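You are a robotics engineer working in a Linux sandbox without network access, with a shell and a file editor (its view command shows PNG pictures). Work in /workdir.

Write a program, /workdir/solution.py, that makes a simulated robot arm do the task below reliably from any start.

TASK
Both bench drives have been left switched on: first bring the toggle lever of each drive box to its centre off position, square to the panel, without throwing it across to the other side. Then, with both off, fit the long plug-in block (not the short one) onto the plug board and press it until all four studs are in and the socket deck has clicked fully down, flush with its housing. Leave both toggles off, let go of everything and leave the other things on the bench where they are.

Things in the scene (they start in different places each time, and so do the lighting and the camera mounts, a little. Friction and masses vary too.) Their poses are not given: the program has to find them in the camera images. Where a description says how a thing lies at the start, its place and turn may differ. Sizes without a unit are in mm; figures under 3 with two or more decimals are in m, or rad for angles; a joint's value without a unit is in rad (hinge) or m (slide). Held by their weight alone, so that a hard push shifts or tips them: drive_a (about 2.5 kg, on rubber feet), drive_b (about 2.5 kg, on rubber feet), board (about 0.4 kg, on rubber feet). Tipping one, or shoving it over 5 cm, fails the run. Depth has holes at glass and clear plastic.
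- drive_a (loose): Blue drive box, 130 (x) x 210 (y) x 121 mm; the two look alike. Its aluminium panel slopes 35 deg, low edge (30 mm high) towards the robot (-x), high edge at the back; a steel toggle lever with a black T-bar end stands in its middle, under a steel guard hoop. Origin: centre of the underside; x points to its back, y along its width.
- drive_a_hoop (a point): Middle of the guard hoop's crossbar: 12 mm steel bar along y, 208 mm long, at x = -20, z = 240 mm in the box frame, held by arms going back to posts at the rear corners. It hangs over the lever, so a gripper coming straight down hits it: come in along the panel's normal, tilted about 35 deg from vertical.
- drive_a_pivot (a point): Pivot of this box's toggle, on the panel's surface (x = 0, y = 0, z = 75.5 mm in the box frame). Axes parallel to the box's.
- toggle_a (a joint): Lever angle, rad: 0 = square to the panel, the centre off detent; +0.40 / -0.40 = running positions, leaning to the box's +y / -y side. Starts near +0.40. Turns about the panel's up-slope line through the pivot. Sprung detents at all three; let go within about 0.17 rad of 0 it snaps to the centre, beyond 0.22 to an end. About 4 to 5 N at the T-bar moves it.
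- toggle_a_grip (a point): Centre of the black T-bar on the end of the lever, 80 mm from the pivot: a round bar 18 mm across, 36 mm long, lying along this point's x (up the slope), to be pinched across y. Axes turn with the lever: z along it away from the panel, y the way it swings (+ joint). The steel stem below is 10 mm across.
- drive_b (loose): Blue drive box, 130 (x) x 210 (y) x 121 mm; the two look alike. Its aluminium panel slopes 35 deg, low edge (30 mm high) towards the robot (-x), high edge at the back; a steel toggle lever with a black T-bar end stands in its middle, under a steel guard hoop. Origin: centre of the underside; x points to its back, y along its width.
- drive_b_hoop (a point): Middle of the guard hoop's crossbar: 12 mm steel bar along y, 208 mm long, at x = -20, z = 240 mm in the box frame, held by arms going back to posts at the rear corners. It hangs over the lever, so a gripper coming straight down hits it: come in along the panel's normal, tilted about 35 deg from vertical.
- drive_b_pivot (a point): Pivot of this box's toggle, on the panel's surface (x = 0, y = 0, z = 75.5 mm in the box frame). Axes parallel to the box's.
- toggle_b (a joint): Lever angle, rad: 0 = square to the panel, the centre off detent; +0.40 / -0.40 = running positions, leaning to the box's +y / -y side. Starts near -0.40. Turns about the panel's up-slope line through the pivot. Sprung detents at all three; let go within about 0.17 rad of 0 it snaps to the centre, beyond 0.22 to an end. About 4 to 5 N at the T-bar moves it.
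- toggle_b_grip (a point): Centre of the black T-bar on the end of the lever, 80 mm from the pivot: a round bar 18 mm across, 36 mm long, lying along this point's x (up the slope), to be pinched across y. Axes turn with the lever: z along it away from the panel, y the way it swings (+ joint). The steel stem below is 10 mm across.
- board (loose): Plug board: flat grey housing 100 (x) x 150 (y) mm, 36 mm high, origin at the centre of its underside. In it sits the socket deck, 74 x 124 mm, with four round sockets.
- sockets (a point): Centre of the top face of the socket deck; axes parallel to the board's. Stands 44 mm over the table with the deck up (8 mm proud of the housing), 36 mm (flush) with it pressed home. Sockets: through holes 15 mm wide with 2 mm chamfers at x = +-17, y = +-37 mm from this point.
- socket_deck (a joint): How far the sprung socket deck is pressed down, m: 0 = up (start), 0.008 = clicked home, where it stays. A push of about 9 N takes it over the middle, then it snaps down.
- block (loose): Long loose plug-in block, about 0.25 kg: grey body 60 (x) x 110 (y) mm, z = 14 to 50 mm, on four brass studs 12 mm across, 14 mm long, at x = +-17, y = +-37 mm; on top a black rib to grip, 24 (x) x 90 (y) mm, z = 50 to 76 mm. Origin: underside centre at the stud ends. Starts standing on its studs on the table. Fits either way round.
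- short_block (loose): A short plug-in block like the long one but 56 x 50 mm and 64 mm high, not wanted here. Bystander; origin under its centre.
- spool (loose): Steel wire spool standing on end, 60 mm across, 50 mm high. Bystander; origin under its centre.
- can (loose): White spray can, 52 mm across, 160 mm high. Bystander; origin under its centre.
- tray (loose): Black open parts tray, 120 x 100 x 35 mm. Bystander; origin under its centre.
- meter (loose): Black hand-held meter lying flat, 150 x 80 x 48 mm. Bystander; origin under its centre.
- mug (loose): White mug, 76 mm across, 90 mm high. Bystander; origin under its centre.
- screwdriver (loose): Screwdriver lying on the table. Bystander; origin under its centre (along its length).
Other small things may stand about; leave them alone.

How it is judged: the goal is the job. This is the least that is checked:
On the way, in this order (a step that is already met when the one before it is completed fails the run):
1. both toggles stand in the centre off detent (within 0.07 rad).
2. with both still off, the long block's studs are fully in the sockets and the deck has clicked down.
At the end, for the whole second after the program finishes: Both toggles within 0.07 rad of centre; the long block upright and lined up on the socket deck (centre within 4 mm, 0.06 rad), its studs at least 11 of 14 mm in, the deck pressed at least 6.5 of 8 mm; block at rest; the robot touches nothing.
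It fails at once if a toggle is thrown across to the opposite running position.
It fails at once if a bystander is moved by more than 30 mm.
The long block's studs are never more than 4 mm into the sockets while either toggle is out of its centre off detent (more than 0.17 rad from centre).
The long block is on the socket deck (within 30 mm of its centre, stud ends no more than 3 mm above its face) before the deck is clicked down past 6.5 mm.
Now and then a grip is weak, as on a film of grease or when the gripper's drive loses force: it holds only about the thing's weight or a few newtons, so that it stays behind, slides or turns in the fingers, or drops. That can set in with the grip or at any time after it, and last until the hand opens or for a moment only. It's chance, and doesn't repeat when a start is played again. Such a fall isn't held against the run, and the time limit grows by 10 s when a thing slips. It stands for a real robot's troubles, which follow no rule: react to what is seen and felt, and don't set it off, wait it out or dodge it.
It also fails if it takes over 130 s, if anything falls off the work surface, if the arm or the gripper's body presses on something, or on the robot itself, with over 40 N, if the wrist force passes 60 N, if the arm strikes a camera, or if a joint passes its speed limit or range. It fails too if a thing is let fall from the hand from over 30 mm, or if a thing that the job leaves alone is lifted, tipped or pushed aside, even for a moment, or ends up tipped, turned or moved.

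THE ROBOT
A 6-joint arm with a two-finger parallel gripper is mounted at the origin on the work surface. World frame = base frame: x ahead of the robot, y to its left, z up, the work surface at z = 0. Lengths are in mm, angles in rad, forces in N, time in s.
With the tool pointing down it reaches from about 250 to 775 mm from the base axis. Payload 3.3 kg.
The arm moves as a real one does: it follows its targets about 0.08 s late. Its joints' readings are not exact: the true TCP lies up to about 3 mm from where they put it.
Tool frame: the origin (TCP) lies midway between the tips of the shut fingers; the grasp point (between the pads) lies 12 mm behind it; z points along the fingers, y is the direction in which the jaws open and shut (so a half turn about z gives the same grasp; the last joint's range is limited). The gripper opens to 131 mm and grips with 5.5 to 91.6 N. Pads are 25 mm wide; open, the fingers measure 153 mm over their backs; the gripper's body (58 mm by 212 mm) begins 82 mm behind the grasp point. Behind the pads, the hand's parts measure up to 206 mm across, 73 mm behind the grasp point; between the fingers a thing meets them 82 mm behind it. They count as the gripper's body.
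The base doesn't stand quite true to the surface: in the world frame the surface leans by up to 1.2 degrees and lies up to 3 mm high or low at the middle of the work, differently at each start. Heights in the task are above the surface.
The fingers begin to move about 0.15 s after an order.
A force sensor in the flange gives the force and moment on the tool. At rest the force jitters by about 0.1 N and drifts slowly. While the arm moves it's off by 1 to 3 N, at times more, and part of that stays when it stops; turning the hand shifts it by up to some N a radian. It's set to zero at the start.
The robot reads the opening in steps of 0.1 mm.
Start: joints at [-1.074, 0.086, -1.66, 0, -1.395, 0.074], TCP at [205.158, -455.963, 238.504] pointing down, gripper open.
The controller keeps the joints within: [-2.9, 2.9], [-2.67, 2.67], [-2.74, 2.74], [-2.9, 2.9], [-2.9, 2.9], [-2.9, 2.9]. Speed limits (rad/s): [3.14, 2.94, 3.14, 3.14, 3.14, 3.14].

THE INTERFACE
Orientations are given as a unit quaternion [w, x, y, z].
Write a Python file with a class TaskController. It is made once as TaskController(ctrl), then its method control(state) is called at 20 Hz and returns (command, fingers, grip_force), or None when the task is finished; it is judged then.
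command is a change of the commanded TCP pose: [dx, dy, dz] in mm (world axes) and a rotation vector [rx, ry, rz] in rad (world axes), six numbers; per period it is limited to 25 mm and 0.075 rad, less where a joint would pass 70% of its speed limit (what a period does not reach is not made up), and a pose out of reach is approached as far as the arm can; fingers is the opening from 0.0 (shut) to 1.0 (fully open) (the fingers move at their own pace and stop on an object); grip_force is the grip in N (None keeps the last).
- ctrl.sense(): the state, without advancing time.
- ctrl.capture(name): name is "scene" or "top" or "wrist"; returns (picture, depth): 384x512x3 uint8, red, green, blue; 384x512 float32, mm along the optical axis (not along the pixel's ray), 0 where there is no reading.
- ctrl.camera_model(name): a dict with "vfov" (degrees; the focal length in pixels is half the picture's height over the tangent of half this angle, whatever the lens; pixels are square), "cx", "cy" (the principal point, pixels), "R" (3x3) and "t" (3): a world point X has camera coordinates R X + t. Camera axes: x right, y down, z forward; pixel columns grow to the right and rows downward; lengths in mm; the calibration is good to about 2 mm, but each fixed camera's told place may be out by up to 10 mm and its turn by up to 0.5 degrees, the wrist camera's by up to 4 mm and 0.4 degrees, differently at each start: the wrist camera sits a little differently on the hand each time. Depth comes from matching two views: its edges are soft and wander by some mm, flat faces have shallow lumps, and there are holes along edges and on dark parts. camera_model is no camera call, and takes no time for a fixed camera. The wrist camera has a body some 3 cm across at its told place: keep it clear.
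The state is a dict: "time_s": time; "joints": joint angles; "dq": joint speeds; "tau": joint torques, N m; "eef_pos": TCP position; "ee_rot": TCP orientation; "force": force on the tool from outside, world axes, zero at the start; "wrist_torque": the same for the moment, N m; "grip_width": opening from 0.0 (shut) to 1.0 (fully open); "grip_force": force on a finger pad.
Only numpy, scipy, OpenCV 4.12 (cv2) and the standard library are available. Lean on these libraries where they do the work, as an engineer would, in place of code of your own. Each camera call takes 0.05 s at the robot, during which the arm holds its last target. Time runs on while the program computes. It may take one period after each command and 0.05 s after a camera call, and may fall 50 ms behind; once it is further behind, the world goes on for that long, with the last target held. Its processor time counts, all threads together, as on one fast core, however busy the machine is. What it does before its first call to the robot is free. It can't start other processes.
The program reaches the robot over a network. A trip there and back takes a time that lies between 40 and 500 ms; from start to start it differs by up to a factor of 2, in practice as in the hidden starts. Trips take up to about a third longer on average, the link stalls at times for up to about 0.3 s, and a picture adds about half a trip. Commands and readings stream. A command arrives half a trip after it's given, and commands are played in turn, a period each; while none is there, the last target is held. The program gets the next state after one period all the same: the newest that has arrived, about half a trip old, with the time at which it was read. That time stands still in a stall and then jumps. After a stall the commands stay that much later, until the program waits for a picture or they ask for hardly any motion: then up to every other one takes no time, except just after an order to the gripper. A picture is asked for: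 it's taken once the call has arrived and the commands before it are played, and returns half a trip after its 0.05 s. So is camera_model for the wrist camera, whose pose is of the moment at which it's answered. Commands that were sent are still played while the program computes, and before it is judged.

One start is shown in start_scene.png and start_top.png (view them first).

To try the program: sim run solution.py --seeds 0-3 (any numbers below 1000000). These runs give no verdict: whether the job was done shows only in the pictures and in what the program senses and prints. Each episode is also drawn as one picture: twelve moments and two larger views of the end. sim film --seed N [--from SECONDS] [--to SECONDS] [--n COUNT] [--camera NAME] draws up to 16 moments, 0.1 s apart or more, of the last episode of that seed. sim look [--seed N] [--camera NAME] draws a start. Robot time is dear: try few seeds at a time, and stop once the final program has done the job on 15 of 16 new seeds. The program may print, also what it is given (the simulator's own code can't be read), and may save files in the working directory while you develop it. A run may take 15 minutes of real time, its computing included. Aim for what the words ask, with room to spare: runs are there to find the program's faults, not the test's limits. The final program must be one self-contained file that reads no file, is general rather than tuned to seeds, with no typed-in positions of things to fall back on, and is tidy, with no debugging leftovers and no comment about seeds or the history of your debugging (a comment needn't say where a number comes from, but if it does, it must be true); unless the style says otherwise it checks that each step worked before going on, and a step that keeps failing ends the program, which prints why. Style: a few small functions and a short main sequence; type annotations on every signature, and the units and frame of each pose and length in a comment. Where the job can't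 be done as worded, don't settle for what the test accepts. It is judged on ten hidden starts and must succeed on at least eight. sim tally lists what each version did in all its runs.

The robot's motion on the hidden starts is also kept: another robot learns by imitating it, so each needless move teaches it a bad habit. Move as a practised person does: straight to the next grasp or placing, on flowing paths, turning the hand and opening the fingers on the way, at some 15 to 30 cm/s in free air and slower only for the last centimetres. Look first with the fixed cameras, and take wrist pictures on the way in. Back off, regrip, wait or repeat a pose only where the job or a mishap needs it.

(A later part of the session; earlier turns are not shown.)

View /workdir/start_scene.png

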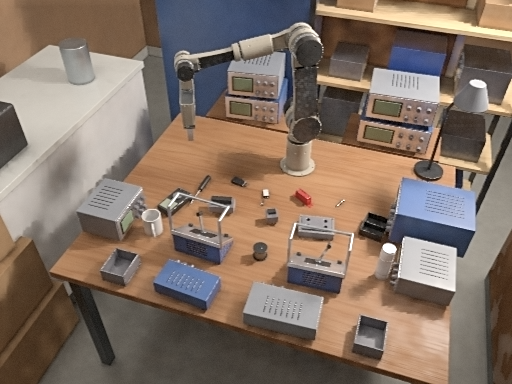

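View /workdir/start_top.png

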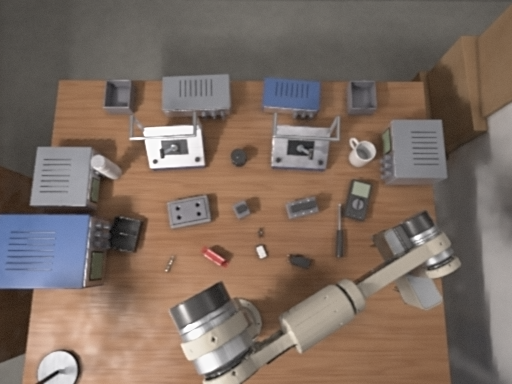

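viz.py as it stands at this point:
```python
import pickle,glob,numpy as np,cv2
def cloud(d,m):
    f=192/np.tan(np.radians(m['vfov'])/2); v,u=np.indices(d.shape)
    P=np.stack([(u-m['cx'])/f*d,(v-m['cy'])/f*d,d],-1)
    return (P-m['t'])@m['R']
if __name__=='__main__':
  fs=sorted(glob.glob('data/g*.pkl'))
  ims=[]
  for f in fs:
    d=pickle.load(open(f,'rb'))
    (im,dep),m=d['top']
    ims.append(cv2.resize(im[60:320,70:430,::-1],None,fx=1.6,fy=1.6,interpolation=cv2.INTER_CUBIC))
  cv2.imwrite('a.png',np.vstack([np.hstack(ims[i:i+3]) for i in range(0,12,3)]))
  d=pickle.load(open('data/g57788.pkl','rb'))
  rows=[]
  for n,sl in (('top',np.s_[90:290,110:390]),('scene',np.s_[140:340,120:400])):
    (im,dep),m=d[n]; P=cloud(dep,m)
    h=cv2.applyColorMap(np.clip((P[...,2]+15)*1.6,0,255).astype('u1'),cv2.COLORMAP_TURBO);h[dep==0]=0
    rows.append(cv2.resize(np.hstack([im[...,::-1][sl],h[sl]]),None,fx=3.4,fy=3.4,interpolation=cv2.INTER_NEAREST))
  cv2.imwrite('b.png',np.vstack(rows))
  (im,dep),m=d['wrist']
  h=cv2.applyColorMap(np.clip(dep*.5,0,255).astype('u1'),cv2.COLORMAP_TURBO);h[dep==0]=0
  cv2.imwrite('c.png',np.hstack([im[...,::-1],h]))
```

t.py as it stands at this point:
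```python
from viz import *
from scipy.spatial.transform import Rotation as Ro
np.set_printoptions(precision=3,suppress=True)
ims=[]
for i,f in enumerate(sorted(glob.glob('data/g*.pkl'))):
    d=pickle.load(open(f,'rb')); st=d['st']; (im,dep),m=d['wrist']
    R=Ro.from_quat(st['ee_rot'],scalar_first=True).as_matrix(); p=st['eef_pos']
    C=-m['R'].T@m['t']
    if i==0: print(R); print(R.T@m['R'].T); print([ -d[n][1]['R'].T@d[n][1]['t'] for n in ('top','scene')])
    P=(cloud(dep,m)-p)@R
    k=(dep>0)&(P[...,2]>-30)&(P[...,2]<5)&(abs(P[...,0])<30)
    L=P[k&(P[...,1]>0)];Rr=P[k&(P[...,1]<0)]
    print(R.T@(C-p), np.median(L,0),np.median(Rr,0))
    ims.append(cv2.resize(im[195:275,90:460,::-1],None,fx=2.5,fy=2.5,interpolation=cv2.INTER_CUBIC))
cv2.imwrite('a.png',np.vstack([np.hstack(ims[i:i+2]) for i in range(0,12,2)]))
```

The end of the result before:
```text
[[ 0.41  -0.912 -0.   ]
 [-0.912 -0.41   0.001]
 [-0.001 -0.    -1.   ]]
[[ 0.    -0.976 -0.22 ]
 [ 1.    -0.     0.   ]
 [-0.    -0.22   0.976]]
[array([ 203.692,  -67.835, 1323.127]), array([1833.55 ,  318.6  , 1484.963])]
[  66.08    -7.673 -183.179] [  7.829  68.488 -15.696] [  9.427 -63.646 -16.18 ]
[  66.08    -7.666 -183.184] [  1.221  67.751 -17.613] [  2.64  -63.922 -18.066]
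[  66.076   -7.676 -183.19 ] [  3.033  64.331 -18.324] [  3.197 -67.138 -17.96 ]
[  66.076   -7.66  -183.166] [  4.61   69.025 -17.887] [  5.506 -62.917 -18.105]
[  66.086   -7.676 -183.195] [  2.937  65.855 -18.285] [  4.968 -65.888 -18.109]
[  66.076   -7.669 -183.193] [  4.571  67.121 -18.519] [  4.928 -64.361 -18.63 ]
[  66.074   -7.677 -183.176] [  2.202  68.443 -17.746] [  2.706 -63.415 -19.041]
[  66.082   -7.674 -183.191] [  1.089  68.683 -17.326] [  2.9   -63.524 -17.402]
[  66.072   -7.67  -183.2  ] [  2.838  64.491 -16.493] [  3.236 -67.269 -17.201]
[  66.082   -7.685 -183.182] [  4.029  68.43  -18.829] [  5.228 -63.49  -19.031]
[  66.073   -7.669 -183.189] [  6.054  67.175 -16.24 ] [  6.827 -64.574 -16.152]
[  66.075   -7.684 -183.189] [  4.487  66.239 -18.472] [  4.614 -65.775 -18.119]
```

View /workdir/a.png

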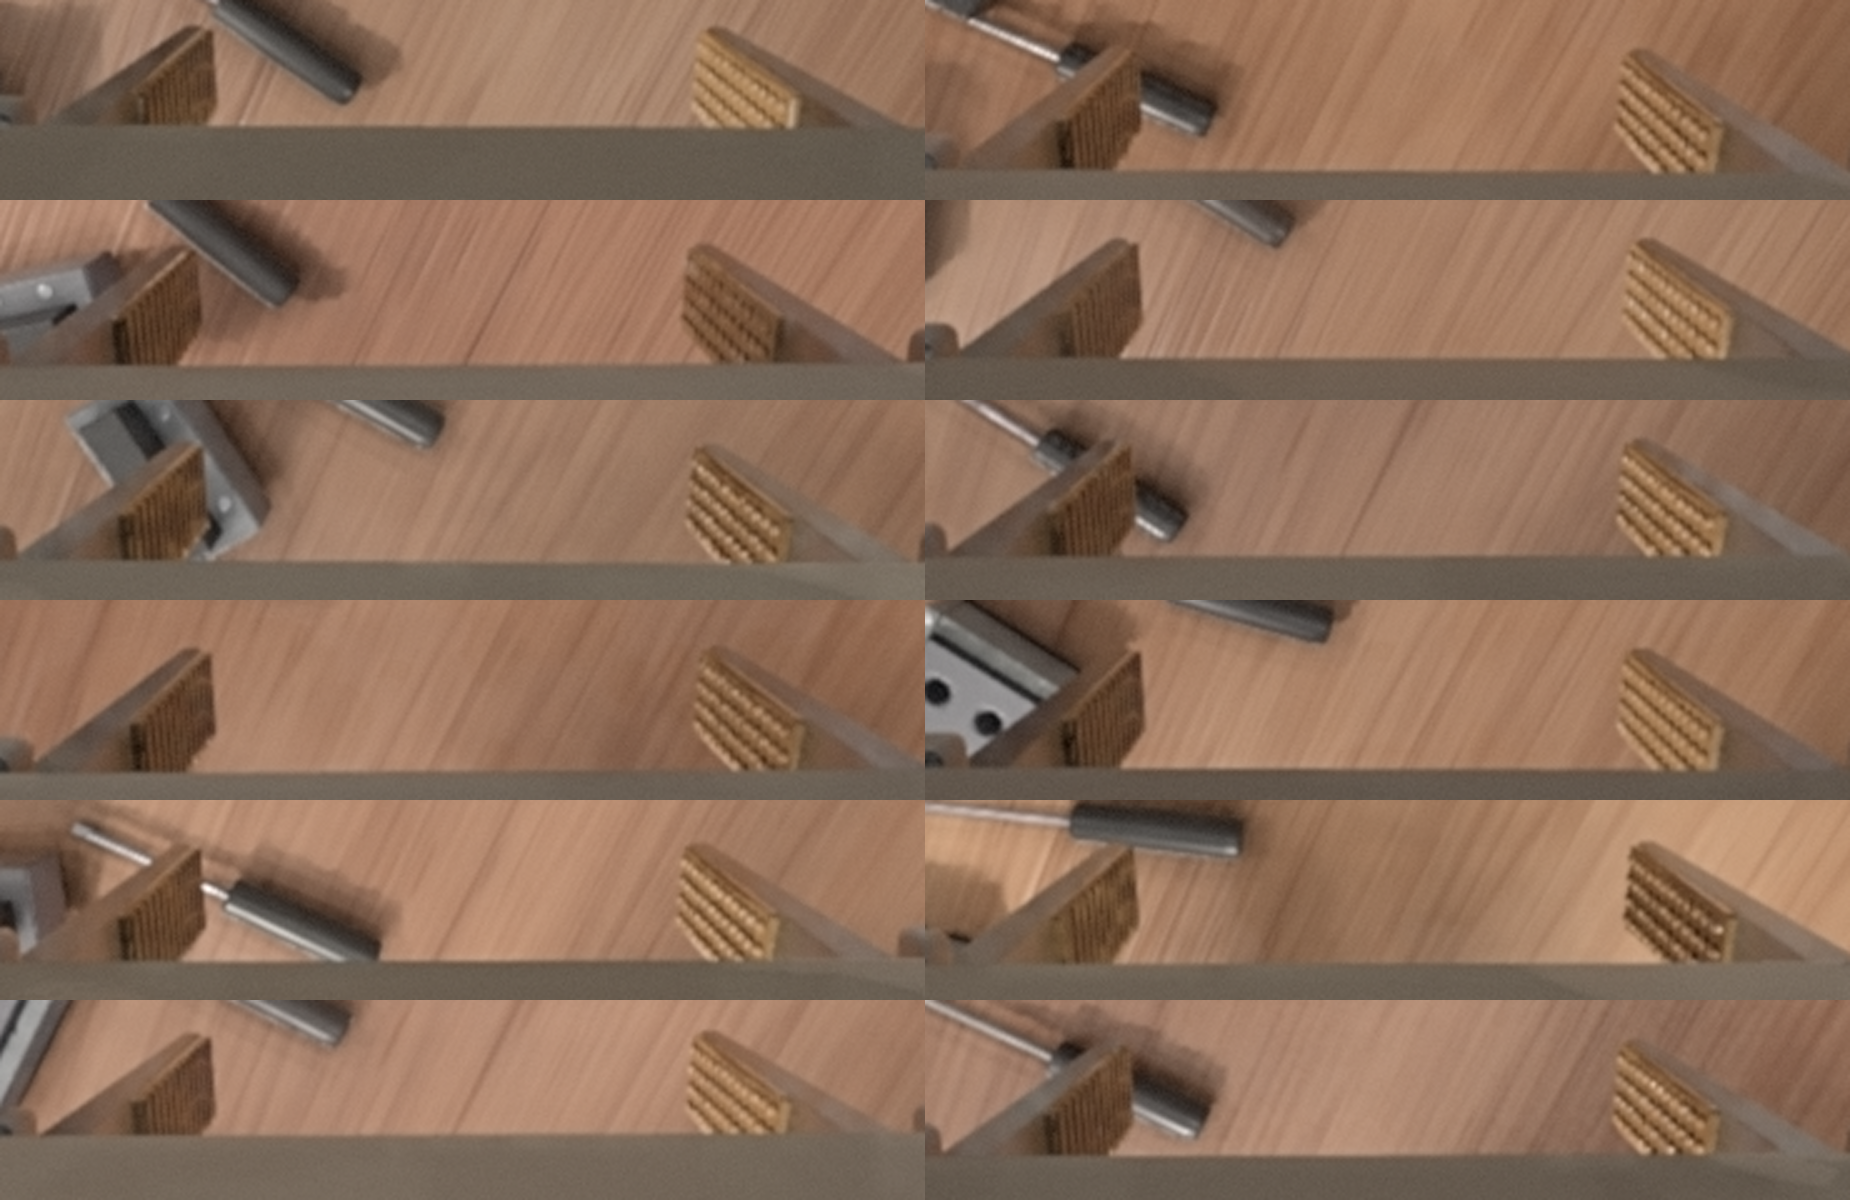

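```bash
cd /workdir; cat > per.py <<'E'
import cv2, numpy as np
from scipy.optimize import least_squares
from scipy.spatial.transform import Rotation
SLOPE=np.radians(35)
def pose(xyz=(0,0,0), rv=(0,0,0)):
    T=np.eye(4); T[:3,:3]=cv2.Rodrigues(np.asarray(rv,float))[0]; T[:3,3]=xyz; return T
inv=np.linalg.inv
def apply(T,p): return p@T[:3,:3].T+T[:3,3]
def cam_pose(m):
    T=np.eye(4);T[:3,:3]=m['R'];T[:3,3]=m['t'];return inv(T)
def intr(m):
    f=192/np.tan(np.radians(m['vfov'])/2); return np.array([[f,0,m['cx']],[0,f,m['cy']],[0,0,1]])
def points(depth,K,T):
    k=np.ones((3,3),'u1')
    v,u=np.nonzero(depth)
    return apply(T,(np.c_[u,v,np.ones(len(u))]@inv(K).T)*depth[v,u,None])
def bench_frame(P):
    P=P[(P[:,0]>150)&(np.hypot(P[:,0],P[:,1])<775)&(abs(P[:,2])<45)][::7]
    A=np.c_[P[:,:2],np.ones(len(P))]; c=np.array([0,0,np.median(P[:,2])])
    for tol in (20,10,6,4,4):
        k=abs(A@c-P[:,2])<tol; c=np.linalg.lstsq(A[k],P[k,2],rcond=None)[0]
    return pose((0,0,c[2]),(c[1],-c[0],0))
CELL=4.; LO=np.array([100,-600.]); N=(180,300)
def hmap(P):
    ij=np.rint((P[:,:2]-LO)/CELL).astype(int)
    k=(ij>=0).all(1)&(ij<N).all(1)&(P[:,2]>-20)&(P[:,2]<130)
    H=np.full(N,np.nan,'f4'); np.fmax.at(H,tuple(ij[k].T),P[k,2].astype('f4')); return H
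def rect(x,y,a,b): return (abs(x)<=a/2)&(abs(y)<=b/2)
def h_drive(x,y): return rect(x,y,130,210)*(75.5+x*np.tan(SLOPE)), rect(x,y,150,230)
def h_board(x,y): return rect(x,y,100,150)*36+8*rect(x,y,74,124), rect(x,y,124,174)
def h_block(x,y): return rect(x,y,60,110)*50+26*rect(x,y,24,90), rect(x,y,84,134)
def match(H,fn,r,yaws,n):
    W=np.isfinite(H).astype('f4'); Z=np.nan_to_num(H)
    x,y=np.mgrid[-r:r+1,-r:r+1]*CELL
    cs=[]
    f=lambda a,b: cv2.filter2D(a,-1,b.astype('f4'),borderType=cv2.BORDER_CONSTANT)
    for a in yaws:
        T,M=fn(x*np.cos(a)+y*np.sin(a),y*np.cos(a)-x*np.sin(a))
        c=f(Z*Z,M)-2*f(Z,T)+f(W,T*T-400*M)
        cs.append(c/M.sum()+400)
    cs=np.array(cs); out=[]
    for _ in range(n):
        k,i,j=np.unravel_index(cs.argmin(),cs.shape)
        out.append((*(LO+CELL*np.array([i,j])),yaws[k],np.sqrt(cs[k,i,j])))
        cs[:,max(i-15,0):i+15,max(j-25,0):j+25]=1e9
    return np.array(out)
if __name__=='__main__':
  import glob,pickle,time
  cv2.setNumThreads(1)
  np.set_printoptions(precision=2,suppress=True,linewidth=200)
  for f in sorted(glob.glob('data/g*.pkl')):
    d=pickle.load(open(f,'rb'));(im,dep),m=d['top']
    t=time.time()
    P=points(dep,intr(m),cam_pose(m)); B=bench_frame(P); H=hmap(apply(inv(B),P)); t1=time.time()
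    D=match(H,h_drive,35,np.radians(np.arange(-45,46,7.5)),3)
    Bo=match(H,h_board,27,np.radians(np.arange(-90,90,10)),2)
    Bl=match(H,h_block,20,np.radians(np.arange(-90,90,10)),2)
    print(f,round(t1-t,3),round(time.time()-t1,3),B[2]); print('  D',D.ravel(),'\n  Bo',Bo.ravel(),'Bl',Bl.ravel())
    for o in (Bo,Bl):
      print('   rel',[apply(inv(pose((*q[:2],0),(0,0,q[2]))),np.r_[o[0,:2],0])[:2] for q in D[:2]])
E
python3 per.py
```

```text
data/g20275.pkl 0.134 1.069 [-0.    0.02  1.   -4.87]
  D [ 628.   -240.     -0.13   20.3   148.   -600.     -0.79   20.52  236.   -600.     -0.79   20.8 ] 
  Bo [ 408.    196.      0.17   10.22  428.   -444.      1.4    14.33] Bl [ 432.   -212.      0.17   14.1   168.   -492.      0.52   19.04]
   rel [array([-275.03,  403.55]), array([-379.01,  746.7 ])]
   rel [array([-197.98,    2.18]), array([-73.54, 475.18])]
data/g23057.pkl 0.065 1.043 [0.01 0.02 1.   9.22]
  D [ 248.   -600.     -0.79   20.5   644.   -272.      0.     20.53  100.   -396.      0.39   20.84] 
  Bo [ 480.    228.      0.     11.73  472.   -376.      1.4    14.87] Bl [ 452.   -164.     -1.05   13.96  324.   -548.      0.35   18.88]
   rel [array([-421.44,  749.53]), array([-164.,  500.])]
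   rel [array([-164.05,  452.55]), array([-192.,  108.])]
data/g32646.pkl 0.073 0.95 [-0.02  0.01  1.    5.03]
  D [ 144.   -600.     -0.79   20.06  224.   -600.     -0.79   20.18  284.   -600.      0.39   21.12] 
  Bo [ 372.    364.     -0.17   11.44  440.   -432.     -1.4    13.72] Bl [ 372.   -256.     -0.87   13.79  100.    100.      0.52   18.45]
   rel [array([-520.43,  842.87]), array([-577. ,  786.3])]
   rel [array([-82.02, 404.47]), array([-138.59,  347.9 ])]
data/g38643.pkl 0.053 0.904 [-0.01 -0.01  1.    6.38]
  D [ 156.   -600.     -0.79   20.68  688.   -236.      0.26   20.71  240.   -600.     -0.79   20.75] 
  Bo [ 496.   -316.      0.17   11.52  448.   -500.     -1.22   13.94] Bl [ 456.    240.      1.4    15.15  104.   -312.      0.52   18.9 ]
   rel [array([ 39.6 , 441.23]), array([-206.16,  -27.58])]
   rel [array([-381.84,  806.1 ]), array([-100.9 ,  519.83])]
data/g39022.pkl 0.058 0.944 [-0.01 -0.    1.    7.28]
  D [ 132.   -560.      0.52   20.09  208.    596.      0.     20.14  652.    292.      0.26   21.11] 
  Bo [ 468.    216.     -0.17   11.53  468.   -488.     -1.57   14.98] Bl [ 312.   -344.      0.87   14.79  100.   -392.      0.52   19.31]
   rel [array([678.98, 504.04]), array([ 260., -380.])]
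   rel [array([263.88,  97.06]), array([ 104., -940.])]
data/g57306.pkl 0.058 0.793 [ 0.02  0.    1.   -7.17]
  D [ 220.    596.      0.     20.21  288.    596.      0.     20.22  100.   -408.      0.39   20.76] 
  Bo [ 448.    160.      0.17   11.02  436.   -440.     -1.4    13.76] Bl [ 456.   -188.      0.17   14.02  116.    132.      0.52   19.  ]
   rel [array([ 228., -436.]), array([ 160., -436.])]
   rel [array([ 236., -784.]), array([ 168., -784.])]
data/g57788.pkl 0.049 0.776 [-0.    0.01  1.    3.45]
  D [ 248.   -600.     -0.79   20.23  168.   -600.     -0.79   20.53  100.   -396.      0.26   20.75] 
  Bo [ 432.    276.      0.17   11.37  452.   -480.     -1.4    13.57] Bl [ 532.    -72.      1.05   14.7   308.   -548.      0.17   19.22]
   rel [array([-489.32,  749.53]), array([-432.75,  806.1 ])]
   rel [array([-172.53,  574.17]), array([-115.97,  630.74])]
data/g73587.pkl 0.059 0.964 [ 0.   -0.01  1.   -0.32]
  D [ 232.   -600.     -0.79   20.64  156.   -600.     -0.79   20.73  816.   -200.     -0.13   21.57] 
  Bo [ 376.   -248.     -0.17    9.74  472.   -472.     -1.57   14.6 ] Bl [428.   168.    -1.05  13.04 100.   128.     0.52  18.89]
   rel [array([-147.08,  350.72]), array([-93.34, 404.47])]
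   rel [array([-404.47,  681.65]), array([-350.72,  735.39])]
data/g82500.pkl 0.062 0.908 [-0.02  0.01  1.    8.19]
  D [ 132.   -600.     -0.79   20.12  220.   -600.     -0.79   20.41  108.   -496.      0.52   20.45] 
  Bo [ 500.    172.     -0.17   11.36  452.   -412.     -1.57   13.36] Bl [ 416.   -256.     -1.05   13.98  272.   -532.     -1.05   19.08]
   rel [array([-285.67,  806.1 ]), array([-347.9 ,  743.88])]
   rel [array([-42.43, 444.06]), array([-104.65,  381.84])]
data/g83740.pkl 0.05 0.825 [-0.01 -0.    1.   10.47]
  D [ 100.   -492.      0.52   19.96  120.   -600.     -0.79   20.07  180.   -600.      0.79   20.23] 
  Bo [ 384.   -172.      0.17    9.33  460.   -436.      1.22   14.02] Bl [ 412.    172.     -0.52   12.9   140.   -492.      0.52   19.05]
   rel [array([405.95, 135.13]), array([-115.97,  489.32])]
   rel [array([602.2 , 419.04]), array([-339.41,  752.36])]
data/g84618.pkl 0.059 0.949 [-0.01 -0.    1.   -1.75]
  D [ 228.   -600.     -0.79   20.14  148.   -600.     -0.79   20.21  672.    164.      0.     21.53] 
  Bo [ 440.   -284.     -0.17   11.81  516.   -464.      1.4    15.13] Bl [528.   244.    -0.52  15.57 100.   124.     0.52  18.78]
   rel [array([-73.54, 373.35]), array([-16.97, 429.92])]
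   rel [array([-384.67,  808.93]), array([-328.1,  865.5])]
data/g94374.pkl 0.049 0.974 [ 0.02  0.02  1.   -4.11]
  D [ 252.   -600.     -0.79   20.14  580.    324.      0.39   20.47  100.   -364.      0.26   20.63] 
  Bo [ 424.    232.      0.     10.64  428.   -460.      1.05   14.31] Bl [ 484.    -72.      1.05   14.45  116.   -276.      0.52   18.82]
   rel [array([-466.69,  709.94]), array([-179.33,  -25.3 ])]
   rel [array([-209.3,  537.4]), array([-240.24, -329.12])]
```

```bash
cd /workdir; cat > t.py <<'E'
from per import *
from viz import cloud
from scipy import ndimage
import glob,pickle,time
np.set_printoptions(precision=2,suppress=True,linewidth=200)
def blobs(P,mask,size,top,n):
    lab,k=ndimage.label(mask,np.ones((3,3))); out=[]
    for i,s in enumerate(ndimage.find_objects(lab)):
        p=P[s][lab[s]==i+1]
        if len(p)<30: continue
        c,(w,h),a=cv2.minAreaRect(p[:,:2].astype('f4'))
        if w>h: w,h,a=h,w,a+90
        a=(a+90)%180-90; t=np.percentile(p[:,2],70)
        out.append((np.linalg.norm([w-size[0],h-size[1],2*(t-top)]),*c,a,w,h,t))
    return np.array(sorted(out)[:n])
for f in sorted(glob.glob('data/g*.pkl')):
    d=pickle.load(open(f,'rb'));(im,dep),m=d['top']
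    t=time.time()
    P=cloud(np.where(dep>0,dep,np.nan),m); B=bench_frame(P[dep>0]); P=apply(inv(B),P); h=P[...,2]
    D=blobs(P,(h>215)&(h<270),(90,220),243,3); Bo=blobs(P,cv2.morphologyEx(((h>22)&(h<56)).astype('u1'),cv2.MORPH_OPEN,np.ones((3,3))),(100,150),44,2); Bl=blobs(P,h>63,(24,90),76,2)
    print(f,time.time()-t); print(D);print(Bo);print(Bl)
    for o in (Bo,Bl):
      print('   rel',[apply(inv(pose((*q[1:3],0),(0,0,np.radians(q[3])))),np.r_[o[0,1:3],0])[:2]+[19,0] for q in D[:2]])
E
python3 t.py
```

```text
data/g20275.pkl 0.13207459449768066
[[   9.97  682.51  243.81  -10.39   89.01  227.61  239.82]
 [  84.35  624.52 -167.29  -42.91   71.24  137.94  240.37]
 [ 102.07  612.48 -314.97   36.78   62.31  121.78  242.12]]
[[   4.9   411.37  197.66   11.6   102.8   151.75   42.19]
 [  23.21  429.29 -438.08   82.53   82.96  147.29   36.24]]
[[   5.77  433.34 -214.64    7.56   28.98   92.87   75.76]
 [  19.65  573.26 -447.91  -48.62   28.07   70.78   75.98]]
   rel [array([-239.36,  -94.31]), array([-385.6 ,  122.15])]
   rel [array([-143.37, -495.88]), array([ -88.77, -164.85])]
data/g23057.pkl 0.09271454811096191
[[    6.58   689.41   267.56    -7.73    89.06   223.92   240.4 ]
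 [    8.95   664.04  -273.6      0.32    87.35   224.05   239.24]
 [  128.44  1043.89 -1041.88    87.47     9.55   123.51   229.63]]
[[   8.32  479.98  226.95    3.31  106.59  154.6    42.92]
 [  26.67  470.72 -372.11   83.28   78.96  146.54   35.99]]
[[   7.67  451.55 -166.71  -66.99   31.1    92.4    76.83]
 [  17.65  700.74 -459.45  -38.41   37.26   79.54   78.56]]
   rel [array([-183.07,  -68.4 ]), array([-162.29,  501.56])]
   rel [array([-158.3 , -462.31]), array([-192.9 ,  108.06])]
data/g32646.pkl 0.05107259750366211
[[   7.57  638.1  -282.92   16.21   87.09  220.48  239.51]
 [   8.49  546.32  309.33   -3.85   87.69  226.3   240.4 ]]
[[   8.21  373.45  366.1    -7.    100.1   157.54   42.38]
 [  20.75  855.27 -469.28   84.88  115.07  136.17   45.74]]
[[   5.1   371.68 -258.74  -51.87   28.35   89.01   77.23]
 [ 155.26  845.42 -186.22   -3.99  120.71  210.82   69.77]]
   rel [array([-53.91, 697.1 ]), array([-157.29,   45.04])]
   rel [array([-230.07,   97.6 ]), array([-117.09, -578.52])]
data/g38643.pkl 0.05719566345214844
[[  15.85  666.66 -216.42  -11.29   77.48  212.95  239.65]
 [  39.19  620.4   235.14   18.39   80.52  182.39  240.19]
 [ 147.98  661.32  371.06  -78.82   33.39   83.38  240.35]]
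[[   8.53  497.4  -316.52   10.7   104.86  156.68   42.95]
 [  12.96  873.44 -488.28   84.35  107.13  142.32   47.81]]
[[   5.92  458.29  241.22   76.22   28.81   92.59   74.86]
 [  47.76  598.01 -469.75   59.47   71.74   88.55   75.71]]
   rel [array([-127.39, -131.29]), array([-271.74, -484.69])]
   rel [array([-274.93,  408.  ]), array([-132.91,   56.91])]
data/g39022.pkl 0.05301165580749512
[[    6.68   668.74   298.54    19.54    92.61   221.86   240.07]
 [    6.92   576.43  -306.64     3.29    86.19   223.76   240.81]
 [  189.28  1063.43 -1050.91    83.48     9.8     54.65   220.35]]
[[   4.68  469.57  217.72   -5.14  102.93  151.79   42.41]
 [  25.54  468.48 -487.4    88.34   82.95  155.02   34.83]]
[[   6.45  312.36 -347.87   55.76   26.94   94.94   74.54]
 [  32.72  586.01 -485.61   -3.74   25.51   58.05   79.45]]
   rel [array([-195.73,   -9.55]), array([-57.6 , 529.63])]
   rel [array([-533.06, -489.98]), array([-247.01,  -26.01])]
data/g57306.pkl 0.062436580657958984
[[   6.95  615.67  249.5    18.08   87.44  218.69  239.83]
 [   7.27  639.1  -305.3   -11.45   91.21  220.88  239.44]]
[[  4.75 449.72 159.9    6.65 102.32 153.27  42.72]
 [ 17.37 854.07 449.15  70.72  85.7  141.21  46.22]]
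[[   7.65  458.   -184.74    3.99   31.23   87.62   75.62]
 [  20.68  589.01 -481.23  -61.24   32.73   71.26   75.88]]
   rel [array([-166.56,  -33.68]), array([-258.95,  418.35])]
   rel [array([-265.64, -363.86]), array([-182.43,   82.22])]
data/g57788.pkl 0.049683570861816406
[[   7.11  650.11 -264.07   14.18   88.31  225.4   240.85]
 [  10.56  639.23  272.1    12.86   97.3   226.19  240.77]]
[[   6.65  431.87  279.25    6.64  102.87  155.25   42.54]
 [  21.43  451.39 -475.01  -83.58   84.    152.92   37.02]]
[[   5.22  532.49  -74.     57.77   28.96   91.55   75.78]
 [  20.55  659.77 -452.82  -36.06   29.78   70.39   77.02]]
   rel [array([-59.49, 580.23]), array([-181.57,   53.12])]
   rel [array([-48.47, 213.1 ]), array([-162.08, -313.66])]
data/g73587.pkl 0.053148508071899414
[[  11.65  591.64 -147.78  -24.96   88.27  219.75  237.24]
 [  15.09  631.79  308.52  -15.48   88.26  226.67  236.29]]
[[   3.5   376.76 -248.09   -8.99  101.78  151.1    42.6 ]
 [  10.27  861.18  501.53   58.44   97.98  141.63   46.8 ]]
[[   0.88  427.86  165.6   -58.85   24.41   90.6    76.25]
 [  27.44  623.7  -462.1   -46.92   31.97   63.75   76.01]]
   rel [array([-133.48, -181.61]), array([ -78.24, -604.48])]
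   rel [array([-261.73,  215.  ]), array([-139.4 , -192.16])]
data/g82500.pkl 0.05199432373046875
[[   8.96  680.66  168.82  -13.96   88.7   224.78  239.27]
 [   9.57  624.58 -188.41   26.14   86.49  221.51  238.61]]
[[  6.8  498.6  173.26 -12.64 105.44 153.18  42.72]
 [ 20.22 831.8  495.31 -33.84  85.19 138.34  47.65]]
[[   4.02  418.18 -256.43  -64.46   27.29   87.99   75.43]
 [  49.66  598.78 -471.96   45.61   73.45   93.65   77.38]]
   rel [array([-158.76,  -39.6 ]), array([ 65.27, 380.18])]
   rel [array([-133.16, -476.  ]), array([-196.25,   29.89])]
data/g83740.pkl 0.05707740783691406
[[   8.83  671.54  144.87   -5.38   87.82  224.86  239.48]
 [  10.15  618.87 -233.65   16.63   85.35  223.33  238.81]
 [ 211.56  -16.31  -65.37  -24.95   15.21   25.3   260.74]]
[[   4.36  384.75 -170.78   10.47  102.17  148.9    42.19]
 [   9.48  882.33 -508.56  -47.97   91.78  147.86   46.11]]
[[   2.54  409.96  171.49  -30.98   24.88   88.34   75.14]
 [  54.67  622.51 -474.52   79.17   78.55   86.44   76.35]]
   rel [array([-236.93, -341.14]), array([-187.34,  127.24])]
   rel [array([-243.93,    1.98]), array([-65.23, 447.98])]
data/g84618.pkl 0.0555417537689209
[[   6.04  618.77 -296.08   -6.75   90.53  219.8   239.99]
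 [  16.83  664.35  142.02   19.8    81.99  207.72  238.87]
 [ 156.54  697.9   269.56  -89.17   16.84   81.87  238.76]]
[[   8.03  441.97 -284.96   -5.93  107.29  151.69   42.55]
 [  24.24  515.76 -465.09   77.23   80.79  149.22   36.62]]
[[   5.79  529.93  248.02  -28.23   29.3    92.17   76.44]
 [ 145.6  -173.37  643.53   27.5    21.06   60.    147.22]]
   rel [array([-157.87,   -9.74]), array([-334.84, -326.45])]
   rel [array([-133.19,  529.89]), array([-71.57, 145.26])]
data/g94374.pkl 0.07157540321350098
[[   6.83  593.49  332.68   23.06   90.5   221.31  239.66]
 [   8.66  720.13 -155.31   -2.52   94.06  219.38  239.19]]
[[   4.11  424.98  235.79   -0.12  102.27  153.18   43.36]
 [  20.5   864.45 -484.17  -89.85  110.5   133.42   46.95]]
[[   3.62  484.16  -71.05   65.56   24.24   93.41   75.4 ]
 [   6.15  617.23 -438.52  -49.1    29.32   89.49   74.48]]
   rel [array([-173.99,  -23.13]), array([-293.05,  377.75])]
   rel [array([-239.75, -328.63]), array([-220.44,   73.8 ])]
```

```bash
cd /workdir; cat > t2.py <<'E'
from viz import *
from scipy.spatial.transform import Rotation as Ro
img=np.full((1000,1600,3),255,'u1')
for z in range(0,500,20):
    cv2.line(img,(0,950-2*z),(1600,950-2*z),(220,220,220)); cv2.putText(img,str(z),(0,950-2*z),0,.4,(0,0,0))
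for x in range(-180,181,20):
    for c in (400,1200): cv2.line(img,(c+2*x,0),(c+2*x,1000),(220,220,220)); cv2.putText(img,str(x),(c+2*x-10,990),0,.35,(0,0,0))
for f in sorted(glob.glob('data/g*.pkl'))[:6]:
  d=pickle.load(open(f,'rb')); st=d['st']
  R=Ro.from_quat(st['ee_rot'],scalar_first=True).as_matrix(); p=st['eef_pos']
  for n,col in (('scene',(255,0,0)),('top',(0,160,0)),('wrist',(0,0,255))):
    (im,dep),m=d[n]; P=((cloud(dep,m)-p)@R)[dep>0]
    P=P[(abs(P[:,:2])<180).all(1)&(P[:,2]<20)&(P[:,2]>-470)]
    for a,c in ((0,400),(1,1200)):
        for o in ((0,0),(0,1),(1,0),(1,1)) if n!='wrist' else ((0,0),):
            img[(950+2*P[:,2]).astype(int)+o[0],(c+2*P[:,a]).astype(int)+o[1]]=col
cv2.imwrite('a.png',img)
cv2.imwrite('b.png',cv2.resize(d['scene'][0][0][10:190,140:360,::-1],None,fx=5,fy=5,interpolation=cv2.INTER_CUBIC))
E
python3 t2.py; sim look --seed 4; sim look --seed 4 --camera x
```

View /workdir/a.png

View /workdir/b.png

```text
picture: /workdir/pics/look_1.png
refused: cameras: scene, top, wrist
```

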